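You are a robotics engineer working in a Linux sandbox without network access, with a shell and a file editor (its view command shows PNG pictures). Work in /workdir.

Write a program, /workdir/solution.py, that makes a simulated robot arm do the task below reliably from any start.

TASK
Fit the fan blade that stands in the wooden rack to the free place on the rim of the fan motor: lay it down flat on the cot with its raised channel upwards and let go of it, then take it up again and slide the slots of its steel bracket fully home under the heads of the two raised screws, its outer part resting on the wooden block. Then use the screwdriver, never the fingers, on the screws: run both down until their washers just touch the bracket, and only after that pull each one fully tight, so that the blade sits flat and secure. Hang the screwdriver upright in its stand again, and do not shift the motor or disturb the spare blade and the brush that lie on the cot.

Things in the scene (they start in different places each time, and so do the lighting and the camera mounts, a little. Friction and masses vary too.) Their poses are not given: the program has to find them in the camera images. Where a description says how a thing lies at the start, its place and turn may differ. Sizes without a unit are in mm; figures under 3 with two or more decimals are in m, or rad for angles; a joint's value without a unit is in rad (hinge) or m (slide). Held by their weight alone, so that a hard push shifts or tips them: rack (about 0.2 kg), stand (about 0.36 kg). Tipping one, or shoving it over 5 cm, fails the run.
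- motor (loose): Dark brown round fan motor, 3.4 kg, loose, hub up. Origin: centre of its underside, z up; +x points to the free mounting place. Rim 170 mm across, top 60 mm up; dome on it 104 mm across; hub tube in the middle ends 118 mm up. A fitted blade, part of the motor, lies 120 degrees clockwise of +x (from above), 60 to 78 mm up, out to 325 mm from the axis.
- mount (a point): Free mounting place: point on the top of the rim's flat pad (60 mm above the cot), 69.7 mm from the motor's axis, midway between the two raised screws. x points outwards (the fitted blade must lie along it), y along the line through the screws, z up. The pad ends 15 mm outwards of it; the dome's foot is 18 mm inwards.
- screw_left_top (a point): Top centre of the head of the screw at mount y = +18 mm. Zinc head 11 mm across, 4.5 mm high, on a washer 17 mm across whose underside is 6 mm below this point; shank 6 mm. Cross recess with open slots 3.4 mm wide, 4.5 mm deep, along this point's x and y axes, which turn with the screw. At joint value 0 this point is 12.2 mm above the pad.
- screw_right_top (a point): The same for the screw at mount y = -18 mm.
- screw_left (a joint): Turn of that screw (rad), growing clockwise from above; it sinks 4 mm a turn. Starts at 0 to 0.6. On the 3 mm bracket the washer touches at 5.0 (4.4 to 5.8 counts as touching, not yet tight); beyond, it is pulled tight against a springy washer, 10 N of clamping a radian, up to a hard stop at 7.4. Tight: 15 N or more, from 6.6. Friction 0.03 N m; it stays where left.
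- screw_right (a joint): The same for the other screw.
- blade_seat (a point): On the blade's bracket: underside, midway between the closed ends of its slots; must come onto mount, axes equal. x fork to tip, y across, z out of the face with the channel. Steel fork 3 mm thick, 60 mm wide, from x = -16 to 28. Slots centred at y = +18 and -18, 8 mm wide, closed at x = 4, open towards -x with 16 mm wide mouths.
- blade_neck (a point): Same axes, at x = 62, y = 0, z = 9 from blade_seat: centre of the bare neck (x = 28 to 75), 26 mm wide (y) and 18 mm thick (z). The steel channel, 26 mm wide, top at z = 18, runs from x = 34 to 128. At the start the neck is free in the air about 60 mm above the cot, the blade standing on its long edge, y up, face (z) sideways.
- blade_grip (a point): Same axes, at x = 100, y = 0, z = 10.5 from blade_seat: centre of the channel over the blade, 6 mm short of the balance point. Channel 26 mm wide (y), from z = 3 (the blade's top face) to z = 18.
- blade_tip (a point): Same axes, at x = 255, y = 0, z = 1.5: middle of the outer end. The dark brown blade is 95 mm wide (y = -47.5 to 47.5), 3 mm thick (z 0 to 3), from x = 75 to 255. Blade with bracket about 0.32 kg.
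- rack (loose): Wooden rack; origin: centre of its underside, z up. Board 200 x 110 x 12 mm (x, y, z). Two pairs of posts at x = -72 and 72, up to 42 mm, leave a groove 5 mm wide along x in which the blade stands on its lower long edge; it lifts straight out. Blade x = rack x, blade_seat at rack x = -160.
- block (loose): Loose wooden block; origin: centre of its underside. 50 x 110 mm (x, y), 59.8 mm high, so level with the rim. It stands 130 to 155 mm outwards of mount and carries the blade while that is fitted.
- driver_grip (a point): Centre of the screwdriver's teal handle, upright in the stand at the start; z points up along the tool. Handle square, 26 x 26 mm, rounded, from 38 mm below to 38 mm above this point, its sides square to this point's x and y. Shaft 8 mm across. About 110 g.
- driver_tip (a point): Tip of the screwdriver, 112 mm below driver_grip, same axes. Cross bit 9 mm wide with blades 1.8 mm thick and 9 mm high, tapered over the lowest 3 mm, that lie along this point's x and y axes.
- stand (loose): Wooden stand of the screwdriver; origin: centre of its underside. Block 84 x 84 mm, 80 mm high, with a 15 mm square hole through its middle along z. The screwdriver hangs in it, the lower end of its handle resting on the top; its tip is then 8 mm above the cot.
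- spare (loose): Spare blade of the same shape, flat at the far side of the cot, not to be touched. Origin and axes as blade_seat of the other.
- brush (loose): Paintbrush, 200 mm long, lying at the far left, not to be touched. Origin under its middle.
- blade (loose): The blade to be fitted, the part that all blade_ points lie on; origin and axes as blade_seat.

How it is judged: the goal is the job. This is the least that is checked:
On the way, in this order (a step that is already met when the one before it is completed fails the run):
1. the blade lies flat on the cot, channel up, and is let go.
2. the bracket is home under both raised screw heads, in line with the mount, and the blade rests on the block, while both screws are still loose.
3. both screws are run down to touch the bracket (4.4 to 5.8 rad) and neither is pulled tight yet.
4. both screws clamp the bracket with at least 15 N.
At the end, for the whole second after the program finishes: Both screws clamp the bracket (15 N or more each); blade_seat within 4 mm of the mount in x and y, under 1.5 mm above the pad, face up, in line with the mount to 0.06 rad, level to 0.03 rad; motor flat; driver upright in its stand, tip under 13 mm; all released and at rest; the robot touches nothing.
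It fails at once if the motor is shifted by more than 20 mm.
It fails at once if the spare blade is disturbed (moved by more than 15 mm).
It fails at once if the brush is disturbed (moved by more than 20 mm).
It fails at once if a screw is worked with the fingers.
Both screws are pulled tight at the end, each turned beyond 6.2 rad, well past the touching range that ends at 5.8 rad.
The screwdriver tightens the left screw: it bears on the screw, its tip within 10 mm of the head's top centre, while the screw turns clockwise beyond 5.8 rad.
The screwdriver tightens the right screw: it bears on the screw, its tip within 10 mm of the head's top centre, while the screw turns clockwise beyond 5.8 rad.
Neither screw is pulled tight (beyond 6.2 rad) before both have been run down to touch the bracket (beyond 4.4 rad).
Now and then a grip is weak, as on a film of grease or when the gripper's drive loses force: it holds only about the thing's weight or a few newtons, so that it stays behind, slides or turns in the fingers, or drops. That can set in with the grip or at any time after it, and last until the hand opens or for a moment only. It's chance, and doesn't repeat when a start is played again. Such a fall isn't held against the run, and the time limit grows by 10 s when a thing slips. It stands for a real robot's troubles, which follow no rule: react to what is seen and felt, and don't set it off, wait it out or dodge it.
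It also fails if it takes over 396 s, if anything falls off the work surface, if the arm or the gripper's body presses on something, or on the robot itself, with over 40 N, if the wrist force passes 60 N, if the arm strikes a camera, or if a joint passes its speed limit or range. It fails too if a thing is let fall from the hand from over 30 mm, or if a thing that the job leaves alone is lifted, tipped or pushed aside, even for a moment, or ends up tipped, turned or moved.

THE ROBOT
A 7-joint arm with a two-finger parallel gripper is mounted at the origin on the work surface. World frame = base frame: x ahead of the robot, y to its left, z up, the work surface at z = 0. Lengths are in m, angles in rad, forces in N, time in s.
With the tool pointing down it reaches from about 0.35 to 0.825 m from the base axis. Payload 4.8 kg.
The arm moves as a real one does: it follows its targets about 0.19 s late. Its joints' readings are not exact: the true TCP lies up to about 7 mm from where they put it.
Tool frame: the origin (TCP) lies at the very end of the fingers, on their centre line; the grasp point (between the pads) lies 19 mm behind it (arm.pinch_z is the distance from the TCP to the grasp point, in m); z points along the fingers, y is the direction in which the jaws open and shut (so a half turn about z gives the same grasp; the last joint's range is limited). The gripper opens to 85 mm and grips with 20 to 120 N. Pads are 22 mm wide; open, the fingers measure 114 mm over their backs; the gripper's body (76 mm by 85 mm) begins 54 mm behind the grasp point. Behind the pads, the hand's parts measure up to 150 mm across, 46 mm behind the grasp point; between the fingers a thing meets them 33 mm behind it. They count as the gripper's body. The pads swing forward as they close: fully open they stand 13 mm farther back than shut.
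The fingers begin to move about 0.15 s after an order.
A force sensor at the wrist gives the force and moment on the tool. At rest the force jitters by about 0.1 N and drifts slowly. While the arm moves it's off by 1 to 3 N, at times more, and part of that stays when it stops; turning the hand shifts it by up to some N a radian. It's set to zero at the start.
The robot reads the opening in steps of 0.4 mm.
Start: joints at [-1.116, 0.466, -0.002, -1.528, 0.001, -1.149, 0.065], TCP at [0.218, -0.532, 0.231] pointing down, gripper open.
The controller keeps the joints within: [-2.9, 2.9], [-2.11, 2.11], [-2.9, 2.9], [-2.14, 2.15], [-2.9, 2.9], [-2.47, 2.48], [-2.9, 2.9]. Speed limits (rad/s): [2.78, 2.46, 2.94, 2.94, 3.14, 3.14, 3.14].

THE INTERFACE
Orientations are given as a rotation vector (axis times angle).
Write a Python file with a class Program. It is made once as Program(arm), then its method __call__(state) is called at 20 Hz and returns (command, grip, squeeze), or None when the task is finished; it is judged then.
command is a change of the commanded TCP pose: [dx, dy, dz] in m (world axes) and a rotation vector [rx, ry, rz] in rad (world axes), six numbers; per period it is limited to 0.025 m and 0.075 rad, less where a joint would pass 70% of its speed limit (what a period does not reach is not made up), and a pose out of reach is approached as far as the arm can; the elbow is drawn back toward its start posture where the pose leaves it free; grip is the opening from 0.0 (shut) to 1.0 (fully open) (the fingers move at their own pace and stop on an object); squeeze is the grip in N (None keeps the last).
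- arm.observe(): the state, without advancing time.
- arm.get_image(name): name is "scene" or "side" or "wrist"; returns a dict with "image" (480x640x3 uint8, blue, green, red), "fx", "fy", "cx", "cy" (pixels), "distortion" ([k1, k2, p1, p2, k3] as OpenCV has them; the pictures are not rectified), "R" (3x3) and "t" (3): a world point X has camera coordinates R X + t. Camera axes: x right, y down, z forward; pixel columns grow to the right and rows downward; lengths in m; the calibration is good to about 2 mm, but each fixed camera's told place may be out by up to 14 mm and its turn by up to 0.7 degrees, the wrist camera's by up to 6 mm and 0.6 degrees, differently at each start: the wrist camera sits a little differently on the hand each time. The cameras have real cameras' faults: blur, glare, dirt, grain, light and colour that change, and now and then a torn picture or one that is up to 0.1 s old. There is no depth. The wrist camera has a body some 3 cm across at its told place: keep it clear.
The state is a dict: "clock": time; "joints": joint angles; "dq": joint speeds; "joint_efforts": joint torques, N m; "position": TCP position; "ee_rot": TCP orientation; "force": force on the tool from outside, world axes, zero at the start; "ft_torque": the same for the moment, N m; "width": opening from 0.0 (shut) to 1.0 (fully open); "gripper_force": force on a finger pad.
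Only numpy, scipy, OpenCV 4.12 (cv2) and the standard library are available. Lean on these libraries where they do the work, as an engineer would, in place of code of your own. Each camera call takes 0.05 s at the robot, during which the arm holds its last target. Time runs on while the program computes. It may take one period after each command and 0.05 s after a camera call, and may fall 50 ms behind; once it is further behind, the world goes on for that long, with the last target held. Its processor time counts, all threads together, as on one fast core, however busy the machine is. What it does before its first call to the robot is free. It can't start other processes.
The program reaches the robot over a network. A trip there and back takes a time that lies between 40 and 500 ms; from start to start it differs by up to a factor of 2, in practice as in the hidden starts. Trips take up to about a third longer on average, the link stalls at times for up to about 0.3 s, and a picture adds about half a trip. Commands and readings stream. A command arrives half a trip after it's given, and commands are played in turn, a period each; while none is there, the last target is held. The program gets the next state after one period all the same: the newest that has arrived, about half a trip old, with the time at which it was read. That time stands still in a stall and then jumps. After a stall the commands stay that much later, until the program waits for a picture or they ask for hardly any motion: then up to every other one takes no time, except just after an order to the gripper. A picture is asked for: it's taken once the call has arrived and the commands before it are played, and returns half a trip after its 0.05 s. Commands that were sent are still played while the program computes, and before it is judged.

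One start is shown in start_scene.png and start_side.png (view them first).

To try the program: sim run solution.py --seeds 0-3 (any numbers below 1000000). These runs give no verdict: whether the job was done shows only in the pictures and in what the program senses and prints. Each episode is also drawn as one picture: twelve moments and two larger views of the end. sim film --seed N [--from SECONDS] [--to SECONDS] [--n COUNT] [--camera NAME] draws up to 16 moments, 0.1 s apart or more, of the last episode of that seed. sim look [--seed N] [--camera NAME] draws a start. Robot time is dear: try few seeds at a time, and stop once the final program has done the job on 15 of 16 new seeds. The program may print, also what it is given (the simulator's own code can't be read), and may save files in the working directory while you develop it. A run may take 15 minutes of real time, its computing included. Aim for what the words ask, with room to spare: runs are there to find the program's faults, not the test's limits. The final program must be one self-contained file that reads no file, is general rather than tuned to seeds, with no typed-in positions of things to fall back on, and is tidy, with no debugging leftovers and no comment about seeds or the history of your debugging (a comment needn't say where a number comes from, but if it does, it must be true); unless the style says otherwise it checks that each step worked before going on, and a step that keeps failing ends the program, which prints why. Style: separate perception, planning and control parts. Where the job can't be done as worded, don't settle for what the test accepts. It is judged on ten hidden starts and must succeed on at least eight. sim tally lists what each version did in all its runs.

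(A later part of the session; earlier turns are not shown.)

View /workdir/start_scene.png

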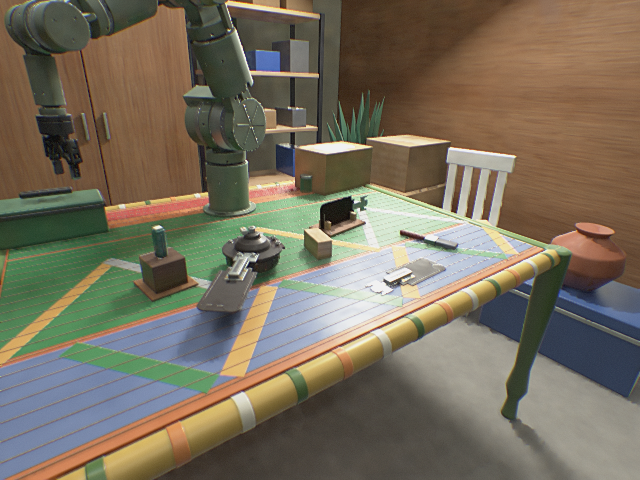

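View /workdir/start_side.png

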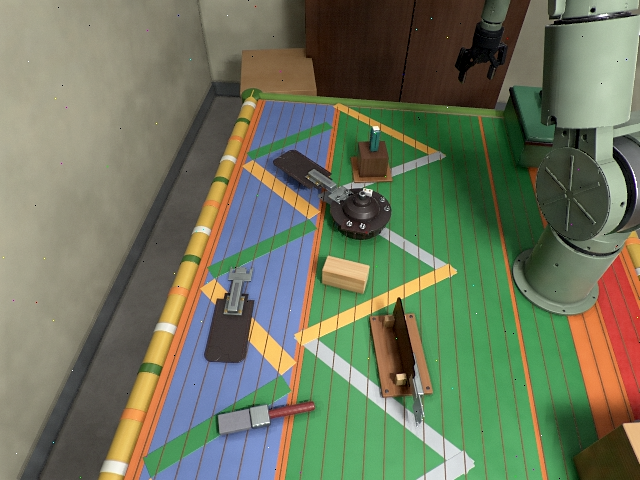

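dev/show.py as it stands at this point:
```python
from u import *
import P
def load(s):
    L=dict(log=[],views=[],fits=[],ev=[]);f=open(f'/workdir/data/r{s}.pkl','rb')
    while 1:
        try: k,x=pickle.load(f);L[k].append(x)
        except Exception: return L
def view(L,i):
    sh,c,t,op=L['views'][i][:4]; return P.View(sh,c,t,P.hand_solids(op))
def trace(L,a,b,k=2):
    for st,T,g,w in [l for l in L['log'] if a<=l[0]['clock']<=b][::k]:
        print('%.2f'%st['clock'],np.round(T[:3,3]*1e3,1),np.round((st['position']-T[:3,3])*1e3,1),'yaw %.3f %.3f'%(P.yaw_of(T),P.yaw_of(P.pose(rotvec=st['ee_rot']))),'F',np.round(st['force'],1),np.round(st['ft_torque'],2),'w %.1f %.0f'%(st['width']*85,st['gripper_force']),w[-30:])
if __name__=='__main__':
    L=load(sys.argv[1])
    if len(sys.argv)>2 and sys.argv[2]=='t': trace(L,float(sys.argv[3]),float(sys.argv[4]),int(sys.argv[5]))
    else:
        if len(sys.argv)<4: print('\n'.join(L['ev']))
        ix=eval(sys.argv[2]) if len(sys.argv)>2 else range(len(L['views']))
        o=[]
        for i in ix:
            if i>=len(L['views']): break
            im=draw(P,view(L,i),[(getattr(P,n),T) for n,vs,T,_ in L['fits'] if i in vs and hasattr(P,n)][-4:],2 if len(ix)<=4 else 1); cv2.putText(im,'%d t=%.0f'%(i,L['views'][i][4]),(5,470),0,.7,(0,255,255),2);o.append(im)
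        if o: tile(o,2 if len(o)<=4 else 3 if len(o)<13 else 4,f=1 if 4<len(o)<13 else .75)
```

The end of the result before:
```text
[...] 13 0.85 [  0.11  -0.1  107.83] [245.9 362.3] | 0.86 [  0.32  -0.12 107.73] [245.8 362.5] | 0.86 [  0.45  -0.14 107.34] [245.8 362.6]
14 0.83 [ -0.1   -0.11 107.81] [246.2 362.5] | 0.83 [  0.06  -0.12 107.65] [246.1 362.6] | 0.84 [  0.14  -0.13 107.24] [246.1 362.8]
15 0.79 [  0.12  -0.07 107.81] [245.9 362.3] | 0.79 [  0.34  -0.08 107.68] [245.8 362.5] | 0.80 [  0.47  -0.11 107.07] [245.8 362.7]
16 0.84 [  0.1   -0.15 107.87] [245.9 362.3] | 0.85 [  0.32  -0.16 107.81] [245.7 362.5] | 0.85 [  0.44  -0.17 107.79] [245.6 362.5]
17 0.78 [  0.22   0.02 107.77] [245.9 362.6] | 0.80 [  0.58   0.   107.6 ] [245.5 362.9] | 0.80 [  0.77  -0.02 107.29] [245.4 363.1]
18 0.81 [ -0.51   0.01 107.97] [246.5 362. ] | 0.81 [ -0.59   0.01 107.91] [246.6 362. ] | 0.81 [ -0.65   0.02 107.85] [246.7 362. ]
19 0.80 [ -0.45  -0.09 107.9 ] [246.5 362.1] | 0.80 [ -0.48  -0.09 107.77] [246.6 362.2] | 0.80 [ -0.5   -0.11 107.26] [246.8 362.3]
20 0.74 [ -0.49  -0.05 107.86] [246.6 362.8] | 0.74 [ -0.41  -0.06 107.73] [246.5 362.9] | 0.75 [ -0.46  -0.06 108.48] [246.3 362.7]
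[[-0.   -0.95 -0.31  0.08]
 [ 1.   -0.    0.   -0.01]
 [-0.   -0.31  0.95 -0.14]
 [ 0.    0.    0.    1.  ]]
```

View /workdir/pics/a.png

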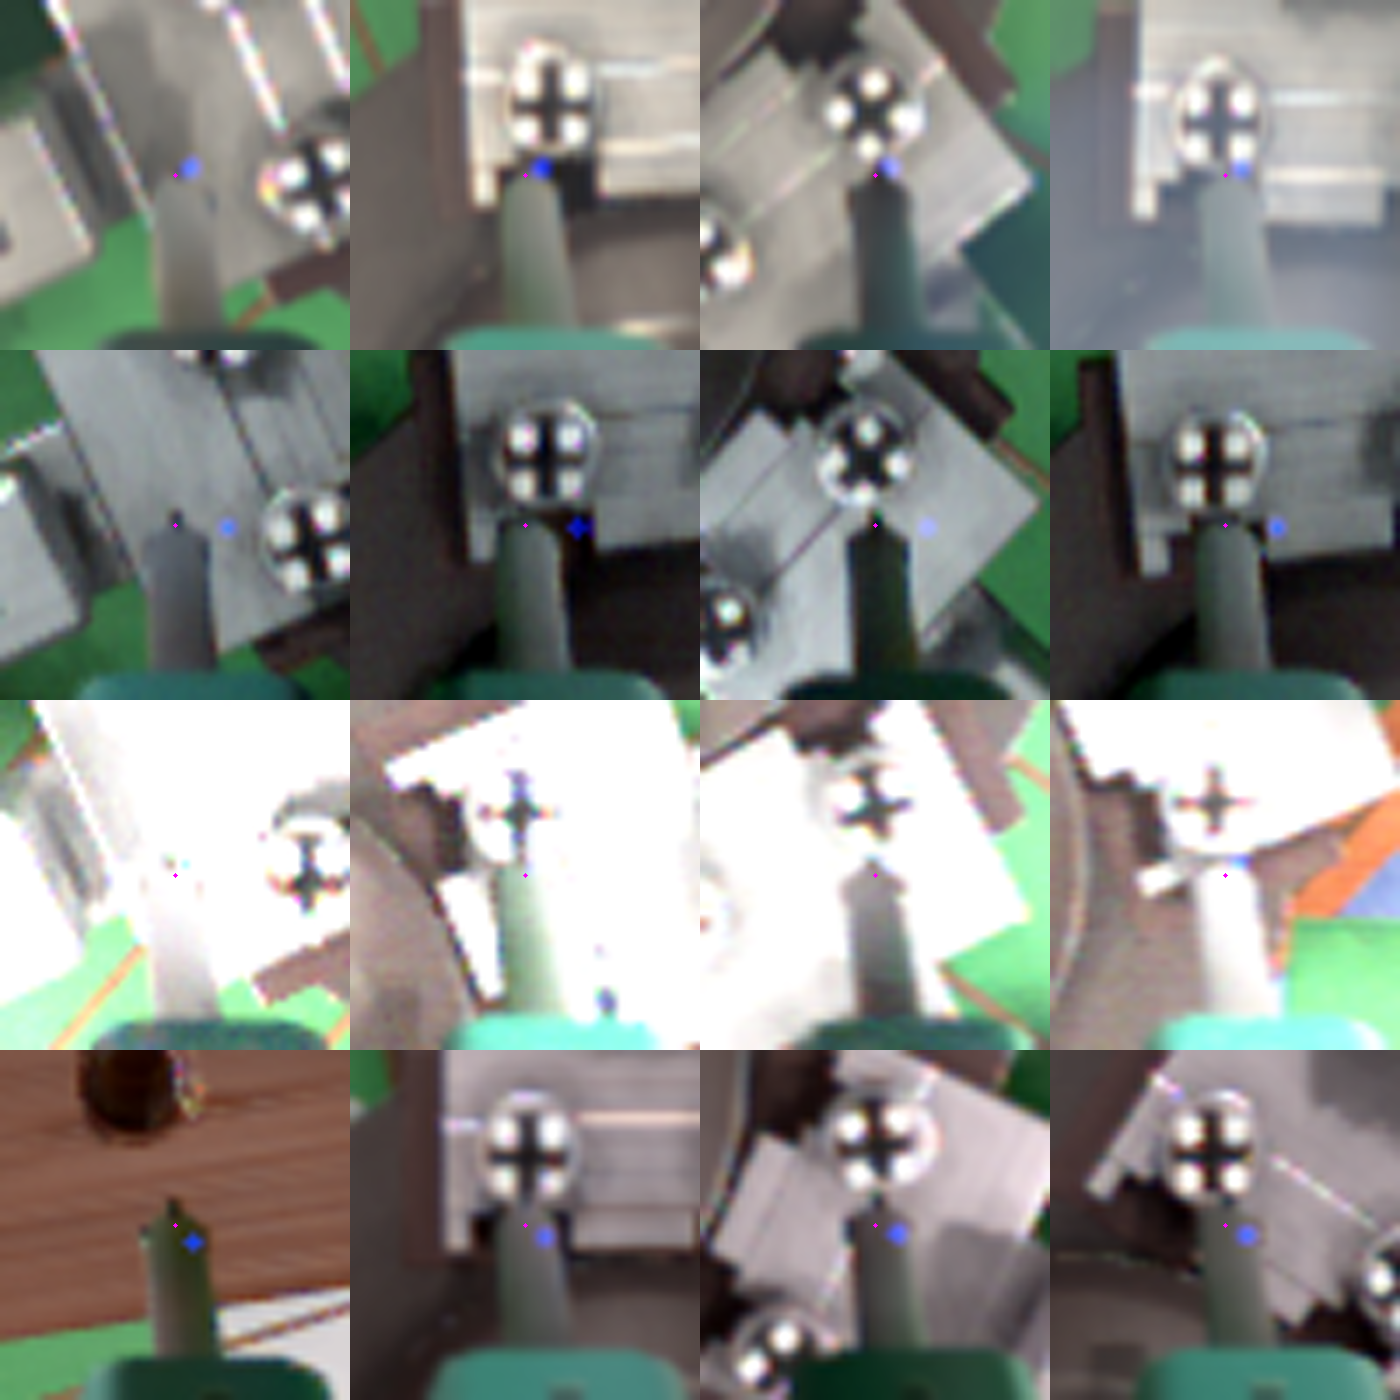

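```bash
cd /workdir/dev; python3 show.py c1 'range(3,11)' | head -30; python3 - <<'E'
from show import *
L=load('c1');t=[x[0]['clock'] for x in L['log'] if 'look_around' in x[3]][0];trace(L,t-4,t+.5,2)
E
```

View /workdir/pics/a.png

```text
11.9 rank MOTOR [0.68 0.39 0.35] at [569.13 -67.51  -1.25] yaw 1.512
11.9 rank BLOCK [0.69 0.39 0.27] at [582.75 139.98  -1.43] yaw -1.648
11.9 rank STAND [0.74 0.38 0.33] at [ 482.41 -363.68   -2.14] yaw -0.180
11.9 rank LOADED_RACK [0.69 0.5  0.42 0.41] at [426.11 162.15  -0.48] yaw -1.699
20.3 lay_blade fit LOADED_RACK v[3, 4] sup 0.66 d [ 1.34  0.02 -1.49] [ 0.81 -0.75  0.19] at [425.96 160.82  -1.97]
20.3 racked_blade fit BLADE v[3, 4] sup 0.66 d [0.05 0.19 1.47] [41.16 -0.72 -0.25] at [446.24 319.5   57.64]
35.0 touch (array([330.66, 370.12,  35.08]), np.float64(7.3))
43.6 take_blade fit BLADE v[5] sup 0.72 d [-0.46  1.9  -0.08] [0.51 0.38 9.68] at [337.63 476.57  -0.38]
46.0 take_blade fit BLADE v[6] sup 0.72 d [ 0.09 -0.1   0.62] [ 0.07 -0.26  1.16] at [337.52 476.49   0.24]
57.9 recover_blade fit RACK v[7, 8] sup 0.76 d [ 3.34 -0.96 -1.69] [-0.4   0.27 -1.11] at [424.6  157.63  -3.66]
57.9 racked_blade fit BLADE v[7, 8] sup 0.28 d [ 5.44  0.17 -6.91] [-39.08 -26.06  -0.55] at [452.69 309.85  56.  ]
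57.9 [(np.float64(0.77), array([335.67, 475.41,  -2.54]), np.float64(0.01)), (np.float64(0.77), array([335.67, 475.44,  -2.57]), np.float64(0.01)), (np.float64(0.56), array([337.05, 487.34,   6.66]), np.float64(0.09)), (np.float64(0.84), array([335.73, 475.53,   1.45]), np.float64(3.14)), (np.float64(0.84), array([335.68, 475.54,   1.4 ]), np.float64(3.14)), (np.float64(0.39), array([637.33,  87.49,   6.48]), np.float64(2.91)), (np.float64(0.84), array([335.74, 475.52,   1.64]), np.float64(3.14)), (np.float64(0.83), array([335.81, 475.62,   2.8 ]), np.float64(3.13)), (np.float64(0.28), array([452.69, 309.85,  56.  ]), np.float64(1.54))]
66.0 lay_blade fit LOADED_RACK v[9, 10] sup 0.47 d [ 1.17  0.66 -1.14] [-0.08  0.3   5.05] at [425.11 156.38  -4.8 ]
66.0 racked_blade fit BLADE v[9, 10] sup 0.40 d [-2.99 -0.01 -2.46] [-43.79  -3.36  -0.09] at [449.06 317.64  54.71]
79.1 recover_blade fit RACK v[11, 12] sup 0.81 d [-4.41 -0.53  1.63] [ 0.02  0.02 -5.24] at [425.12 160.82  -3.17]
79.1 racked_blade fit BLADE v[11, 12] sup 0.31 d [-9.76 -0.07  0.49] [36.76 -4.    0.15] at [447.87 329.05  56.28]
79.1 [(np.float64(0.75), array([336.49, 476.32,  -0.12]), np.float64(0.01)), (np.float64(0.4), array([295.56, 473.57,  -7.29]), np.float64(0.07)), (np.float64(0.73), array([337.08, 475.74,   1.04]), np.float64(0.0)), (np.float64(0.65), array([342.1 , 474.97,   4.63]), np.float64(0.19)), (np.float64(0.45), array([200.49, 372.01,  50.58]), np.float64(0.11)), (np.float64(0.8), array([336.42, 475.85,   3.8 ]), np.float64(3.12)), (np.float64(0.8), array([336.4 , 475.86,   3.78]), np.float64(3.12)), (np.float64(0.48), array([304.88, 319.32,  -0.29]), np.float64(2.97)), (np.float64(0.53), array([347.55, 376.7 ,  14.16]), np.float64(3.11)), (np.float64(0.47), array([354.32, 471.4 ,  45.44]), np.float64(2.91)), (np.float64(0.42), array([336.64, 466.68,  55.47]), np.float64(2.82)), (np.float64(0.47), array([358.46, 360.59,  55.44]), np.float64(2.96)), (np.float64(0.31), array([447.87, 329.05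,  56.28]), np.float64(1.61))]
87.0 lay_blade fit LOADED_RACK v[13, 14] sup 0.49 d [ 3.64 -0.39 -0.31] [0.05 0.51 2.83] at [424.26 157.26  -3.48]
87.0 racked_blade fit BLADE v[13, 14] sup 0.42 d [-3.41 -0.06 -2.  ] [-54.65   0.39   0.09] at [448.19 318.91  56.07]
100.0 recover_blade fit RACK v[15, 16] sup 0.82 d [-3.77  0.51  0.88] [ 0.07  0.04 -2.66] at [425.24 160.94  -2.59]
100.0 racked_blade fit BLADE v[15, 16] sup 0.31 d [-10.39  -0.04   0.88] [39.18 -2.57  0.07] at [447.64 329.81  56.98]
100.0 [(np.float64(0.75), array([336.53, 476.31,  -0.07]), np.float64(0.01)), (np.float64(0.4), array([302.61, 475.09,   5.92]), np.float64(0.05)), (np.float64(0.69), array([337.55, 475.44,   2.41]), np.float64(0.03)), (np.float64(0.51), array([353.53, 471.17,  24.97]), np.float64(0.22)), (np.float64(0.81), array([336.5 , 475.82,   3.91]), np.float64(3.12)), (np.float64(0.81), array([336.5 , 475.82,   3.91]), np.float64(3.12)), (np.float64(0.47), array([304.71, 319.19,   0.89]), np.float64(2.97)), (np.float64(0.55), array([348.71, 375.76,  15.05]), np.float64(3.11)), (np.float64(0.47), array([354.97, 471.53,  46.12]), np.float64(2.89)), (np.float64(0.42), array([336.25, 467.38,  55.05]), np.float64(2.83)), (np.float64(0.4), array([268.38, 181.61,  39.99]), np.float64(2.81)), (np.float64(0.31), array([447.64, 329.81,  56.98]), np.float64(1.61))]
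109.6 lay_blade fit LOADED_RACK v[17, 18] sup 0.50 d [ 3.09 -2.04 -0.06] [-0.01  0.62 -0.94] at [422.82 158.14  -2.66]
109.6 racked_blade fit BLADE v[17, 18] sup 0.41 d [0.6  0.01 0.09] [-2.29  0.58 -0.08] at [444.73 315.95  57.06]
122.7 recover_blade fit RACK v[19, 20] sup 0.84 d [-3.06  2.13  0.46] [0.09 0.09 1.23] at [425.33 160.9   -2.19]
122.7 racked_blade fit BLADE v[19, 20] sup 0.26 d [-14.12  -0.05   0.4 ] [-20.46   8.51  -0.05] at [448.63 333.37  57.5 ]
122.7 [(np.float64(0.75), array([336.43, 476.37,  -0.25]), np.float64(0.01)), (np.float64(0.39), array([294.47, 472.84,  -5.36]), np.float64(0.09)), (np.float64(0.63), array([339.24, 472.8 ,   6.33]), np.float64(0.05)), (np.float64(0.42), array([205.7 , 320.53,  55.92]), np.float64(0.13)), (np.float64(0.57), array([344.79, 473.74,  18.27]), np.float64(0.13)), (np.float64(0.81), array([336.46, 475.87,   3.76]), np.float64(3.12)), (np.float64(0.81), array([336.45, 475.88,   3.74]), np.float64(3.12)), (np.float64(0.56), array([349.87, 374.93,  16.05]), np.float64(3.07)), (np.float64(0.47), array([305.64, 318.85,   1.39]), np.float64(2.96)), (np.float64(0.49), array([349.21, 470.17,  34.12]), np.float64(2.92)), (np.float64(0.46), array([356.97, 362.26,  53.27]), np.float64(2.97)), (np.float64(0.26), array([448.63, 333.37,  57.5 ]), np.float64(1.55))]
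132.7 lay_blade fit LOADED_RACK v[21, 22] sup 0.49 d [ 3.61 -0.47 -1.47] [0.09 0.05 3.58] at [424.4  157.38  -3.67]
132.7 racked_blade fit BLADE v[21, 22] sup 0.42 d [-3.34 -0.02 -2.13] [-53.11  -0.21  -0.02] at [448.23 318.93  56.06]
46.62 [325.3 373.3  31.4] [ 0.2 -0.2  0.7] yaw 1.452 1.452 F [-0.7  1.6  0.1] [-0.    0.01  0.02] w 43.8 0 fit_blade/take_blade/move/step
46.72 [325.3 373.3  30.5] [ 0.2 -0.2  1.6] yaw 1.452 1.452 F [-0.8  1.5  0.2] [0.02 0.01 0.02] w 43.8 0 fit_blade/take_blade/move/step
46.83 [325.3 373.3  28.3] [ 0.3 -0.2  3.8] yaw 1.452 1.452 F [-0.8  1.9  0.3] [-0.    0.01  0.01] w 43.8 0 fit_blade/take_blade/move/step
46.92 [325.3 373.3  25. ] [ 0.3 -0.2  7.1] yaw 1.452 1.452 F [-0.9  1.8  0.3] [0.03 0.   0.03] w 43.8 0 fit_blade/take_blade/move/step
47.02 [325.3 373.3  21.3] [ 0.3 -0.3 10.8] yaw 1.452 1.452 F [-0.9  1.6  0.5] [ 0.02 -0.    0.02] w 43.8 0 fit_blade/take_blade/move/step
47.12 [325.3 373.2  17.5] [ 0.3 -0.4 14.6] yaw 1.452 1.451 F [-0.8  1.9  0.4] [0.02 0.01 0.02] w 43.8 0 fit_blade/take_blade/move/step
47.22 [325.3 373.2  13.8] [ 0.  -0.6 18. ] yaw 1.453 1.452 F [-1.   1.8  0.6] [0.02 0.   0.02] w 43.8 0 fit_blade/take_blade/move/step
47.32 [325.3 373.2  10.5] [-0.3 -0.7 19.7] yaw 1.453 1.452 F [-0.8  1.9  0.7] [0.01 0.02 0.  ] w 43.8 0 fit_blade/take_blade/move/step
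47.39 [325.3 373.2   8.3] [-0.  -0.3 19.8] yaw 1.453 1.452 F [-0.7  1.4  0.3] [0.04 0.01 0.02] w 43.8 0 fit_blade/take_blade/move/step
47.52 [325.3 373.2   7.4] [ 0.1 -0.3 15.5] yaw 1.453 1.452 F [-0.2  1.9  0.2] [0.01 0.01 0.02] w 43.8 0 fit_blade/take_blade/move/step
47.61 [325.3 373.2   7.2] [ 0.2 -0.2 12.3] yaw 1.453 1.453 F [-0.5  1.4  0.1] [0.01 0.01 0.01] w 43.8 0 fit_blade/take_blade/move/step
47.71 [325.3 373.2   7.2] [ 0.3 -0.   8.5] yaw 1.453 1.453 F [-0.5  1.9  0.2] [0.01 0.01 0.02] w 43.8 0 ke_blade/move/settle/wait/step
47.82 [325.3 373.2   7.2] [0.5 0.2 5.1] yaw 1.453 1.453 F [-0.2  1.6  0.3] [0.02 0.02 0.02] w 43.8 0 ke_blade/move/settle/wait/step
47.92 [325.3 373.2   7.2] [0.6 0.3 2.6] yaw 1.453 1.453 F [-0.5  1.9  0.3] [ 0.02 -0.01  0.01] w 43.8 0 ke_blade/move/settle/wait/step
48.01 [325.3 373.2   7.2] [0.8 0.1 1.5] yaw 1.453 1.453 F [-0.3  1.9  0.4] [0.   0.   0.01] w 43.8 0 ke_blade/move/settle/wait/step
48.08 [325.3 373.2   7.2] [0.8 0.1 1.1] yaw 1.453 1.452 F [-0.3  1.9  0.3] [0.03 0.01 0.02] w 43.8 0 ke_blade/move/settle/wait/step
48.22 [325.3 373.2   7.2] [0.7 0.3 1.1] yaw 1.453 1.453 F [-0.2  1.8  0.5] [0.02 0.   0.02] w 43.8 0 ke_blade/move/settle/wait/step
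48.31 [325.3 373.2   7.2] [0.6 0.3 1.2] yaw 1.453 1.453 F [-0.7  2.1  0.4] [0.02 0.01 0.04] w 43.8 0 ke_blade/move/settle/wait/step
48.40 [325.3 373.2   7.2] [0.5 0.2 1.2] yaw 1.453 1.453 F [-0.2  2.   0.5] [0.03 0.01 0.03] w 43.8 0 grasp/_await_fingers/wait/step
48.52 [325.3 373.2   7.2] [0.5 0.1 1.3] yaw 1.453 1.453 F [-0.3  2.2  0.6] [-0.01  0.01  0.02] w 43.8 0 grasp/_await_fingers/wait/step
48.62 [325.3 373.2   7.2] [ 0.3 -0.2  1. ] yaw 1.453 1.453 F [-0.6  1.7  0.1] [0.02 0.   0.03] w 43.8 0 grasp/_await_fingers/wait/step
48.69 [325.3 373.2   7.2] [ 0.2 -0.4  0.7] yaw 1.453 1.453 F [-0.6  2.   0.2] [0.03 0.01 0.02] w 43.8 0 grasp/_await_fingers/wait/step
48.81 [325.3 373.2   7.2] [-0.1 -0.7  0.4] yaw 1.453 1.453 F [-0.6  1.7  0.3] [0.02 0.01 0.03] w 43.8 0 grasp/_await_fingers/wait/step
48.86 [325.3 373.2   7.2] [-0.1 -0.8  0.3] yaw 1.453 1.453 F [-0.5  1.9  0.1] [0.01 0.   0.02] w 43.8 0 grasp/_await_fingers/wait/step
49.02 [325.3 373.2   7.2] [-0.2 -0.9  0.4] yaw 1.453 1.453 F [0.8 0.8 2.5] [-0.1  -0.56  0.03] w 25.9 2 grasp/_await_fingers/wait/step
49.11 [325.3 373.2   7.2] [-0.2 -0.9  0.5] yaw 1.453 1.453 F [0.1 4.6 9.2] [ 0.53 -0.15  0.01] w 25.2 23 grasp/_await_fingers/wait/step
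49.23 [325.3 373.2   7.2] [-0.3 -1.1  0.5] yaw 1.453 1.453 F [0.3 2.5 1.9] [ 0.11 -0.12  0.02] w 25.2 22 grasp/_await_fingers/wait/step
49.33 [325.3 373.2   7.2] [-0.4 -1.1  0.5] yaw 1.453 1.453 F [-0.2  2.  -1.5] [ 0.02 -0.05  0.01] w 25.2 22 ade/take_blade/grasp/wait/step
49.42 [325.3 373.2   7.2] [-0.4 -1.2  0.4] yaw 1.453 1.453 F [0.4 2.3 1.6] [ 0.14 -0.14  0.02] w 25.5 15 ade/take_blade/grasp/wait/step
49.51 [325.3 373.2   7.2] [-0.4 -1.3  0.3] yaw 1.453 1.453 F [-1.5  0.8  1.6] [-0.11  0.19  0.03] w 25.5 15 ade/take_blade/grasp/wait/step
49.62 [325.3 373.2   7.4] [ 0.  -0.6  0.1] yaw 1.453 1.453 F [-1.   1.4 -0.9] [-0.05  0.06  0.02] w 25.5 14 e/take_blade/rise_to/move/step
49.72 [325.3 373.2   8.5] [ 0.2 -0.3 -0.9] yaw 1.453 1.453 F [-0.8  1.4 -0.7] [-0.05  0.07  0.01] w 25.5 14 e/take_blade/rise_to/move/step
49.83 [325.3 373.2  11.7] [ 0.3 -0.2 -4. ] yaw 1.453 1.453 F [-0.8  1.3 -0.8] [-0.02  0.08  0.02] w 25.5 14 e/take_blade/rise_to/move/step
49.91 [325.3 373.2  18.1] [  0.4  -0.1 -10.4] yaw 1.453 1.453 F [-1.   1.3 -0.9] [-0.03  0.09  0.02] w 25.5 14 e/take_blade/rise_to/move/step
50.00 [325.3 373.2  28.5] [  0.5  -0.  -20.6] yaw 1.453 1.453 F [-0.8  1.5 -0.7] [-0.04  0.08  0.02] w 25.5 14 e/take_blade/rise_to/move/step
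50.10 [325.3 373.2  42.4] [  0.6   0.1 -34.5] yaw 1.453 1.453 F [-0.8  1.4 -0.9] [-0.04  0.08  0.02] w 25.5 14 e/take_blade/rise_to/move/step
50.23 [325.3 373.2  58.6] [  0.1  -0.6 -50.5] yaw 1.453 1.453 F [-0.2  2.  -0.9] [ 0.09 -0.05  0.02] w 25.5 14 e/take_blade/rise_to/move/step
50.30 [325.3 373.2  74.8] [ -0.5  -1.5 -66.5] yaw 1.453 1.453 F [-0.6  2.  -1.2] [ 0.1  -0.04  0.03] w 25.5 14 e/take_blade/rise_to/move/step
50.42 [325.3 373.2  88.8] [ -1.8  -3.2 -77.2] yaw 1.453 1.453 F [-0.4  1.6 -1. ] [ 0.01 -0.09  0.02] w 25.5 11 e/take_blade/rise_to/move/step
50.52 [325.3 373.2  99.1] [ -1.9  -3.2 -79.8] yaw 1.453 1.453 F [-0.8  1.5 -0.2] [0.02 0.01 0.02] w 19.8 0 e/take_blade/rise_to/move/step
50.61 [325.3 373.2 102.8] [ -1.5  -1.9 -71.1] yaw 1.453 1.453 F [0.6 1.5 0.5] [0.01 0.01 0.02] w 5.0 0 /open/_await_fingers/wait/step
50.73 [325.3 373.2 102.8] [ -0.9   0.2 -51.4] yaw 1.453 1.451 F [-0.7  1.4  0.7] [0.02 0.   0.02] w 0.0 0 /open/_await_fingers/wait/step
50.82 [325.3 373.2 102.8] [ -0.8   1.6 -35.4] yaw 1.453 1.449 F [-0.5  2.   0.3] [0.01 0.02 0.03] w 0.0 0 /open/_await_fingers/wait/step
50.90 [325.3 373.2 102.8] [ -0.5   2.2 -22. ] yaw 1.453 1.449 F [0.1 2.4 1.2] [0.02 0.02 0.04] w 0.0 0 /open/_await_fingers/wait/step
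51.01 [325.3 373.2 102.8] [ 0.1  2.4 -7.6] yaw 1.453 1.450 F [-0.9  1.9  0.9] [0.01 0.01 0.03] w 0.0 0 /open/_await_fingers/wait/step
51.11 [325.3 373.2 102.8] [0.9 2.4 0.3] yaw 1.453 1.452 F [-0.6  1.8  0.7] [-0.   -0.    0.01] w 0.7 0 /open/_await_fingers/wait/step
```

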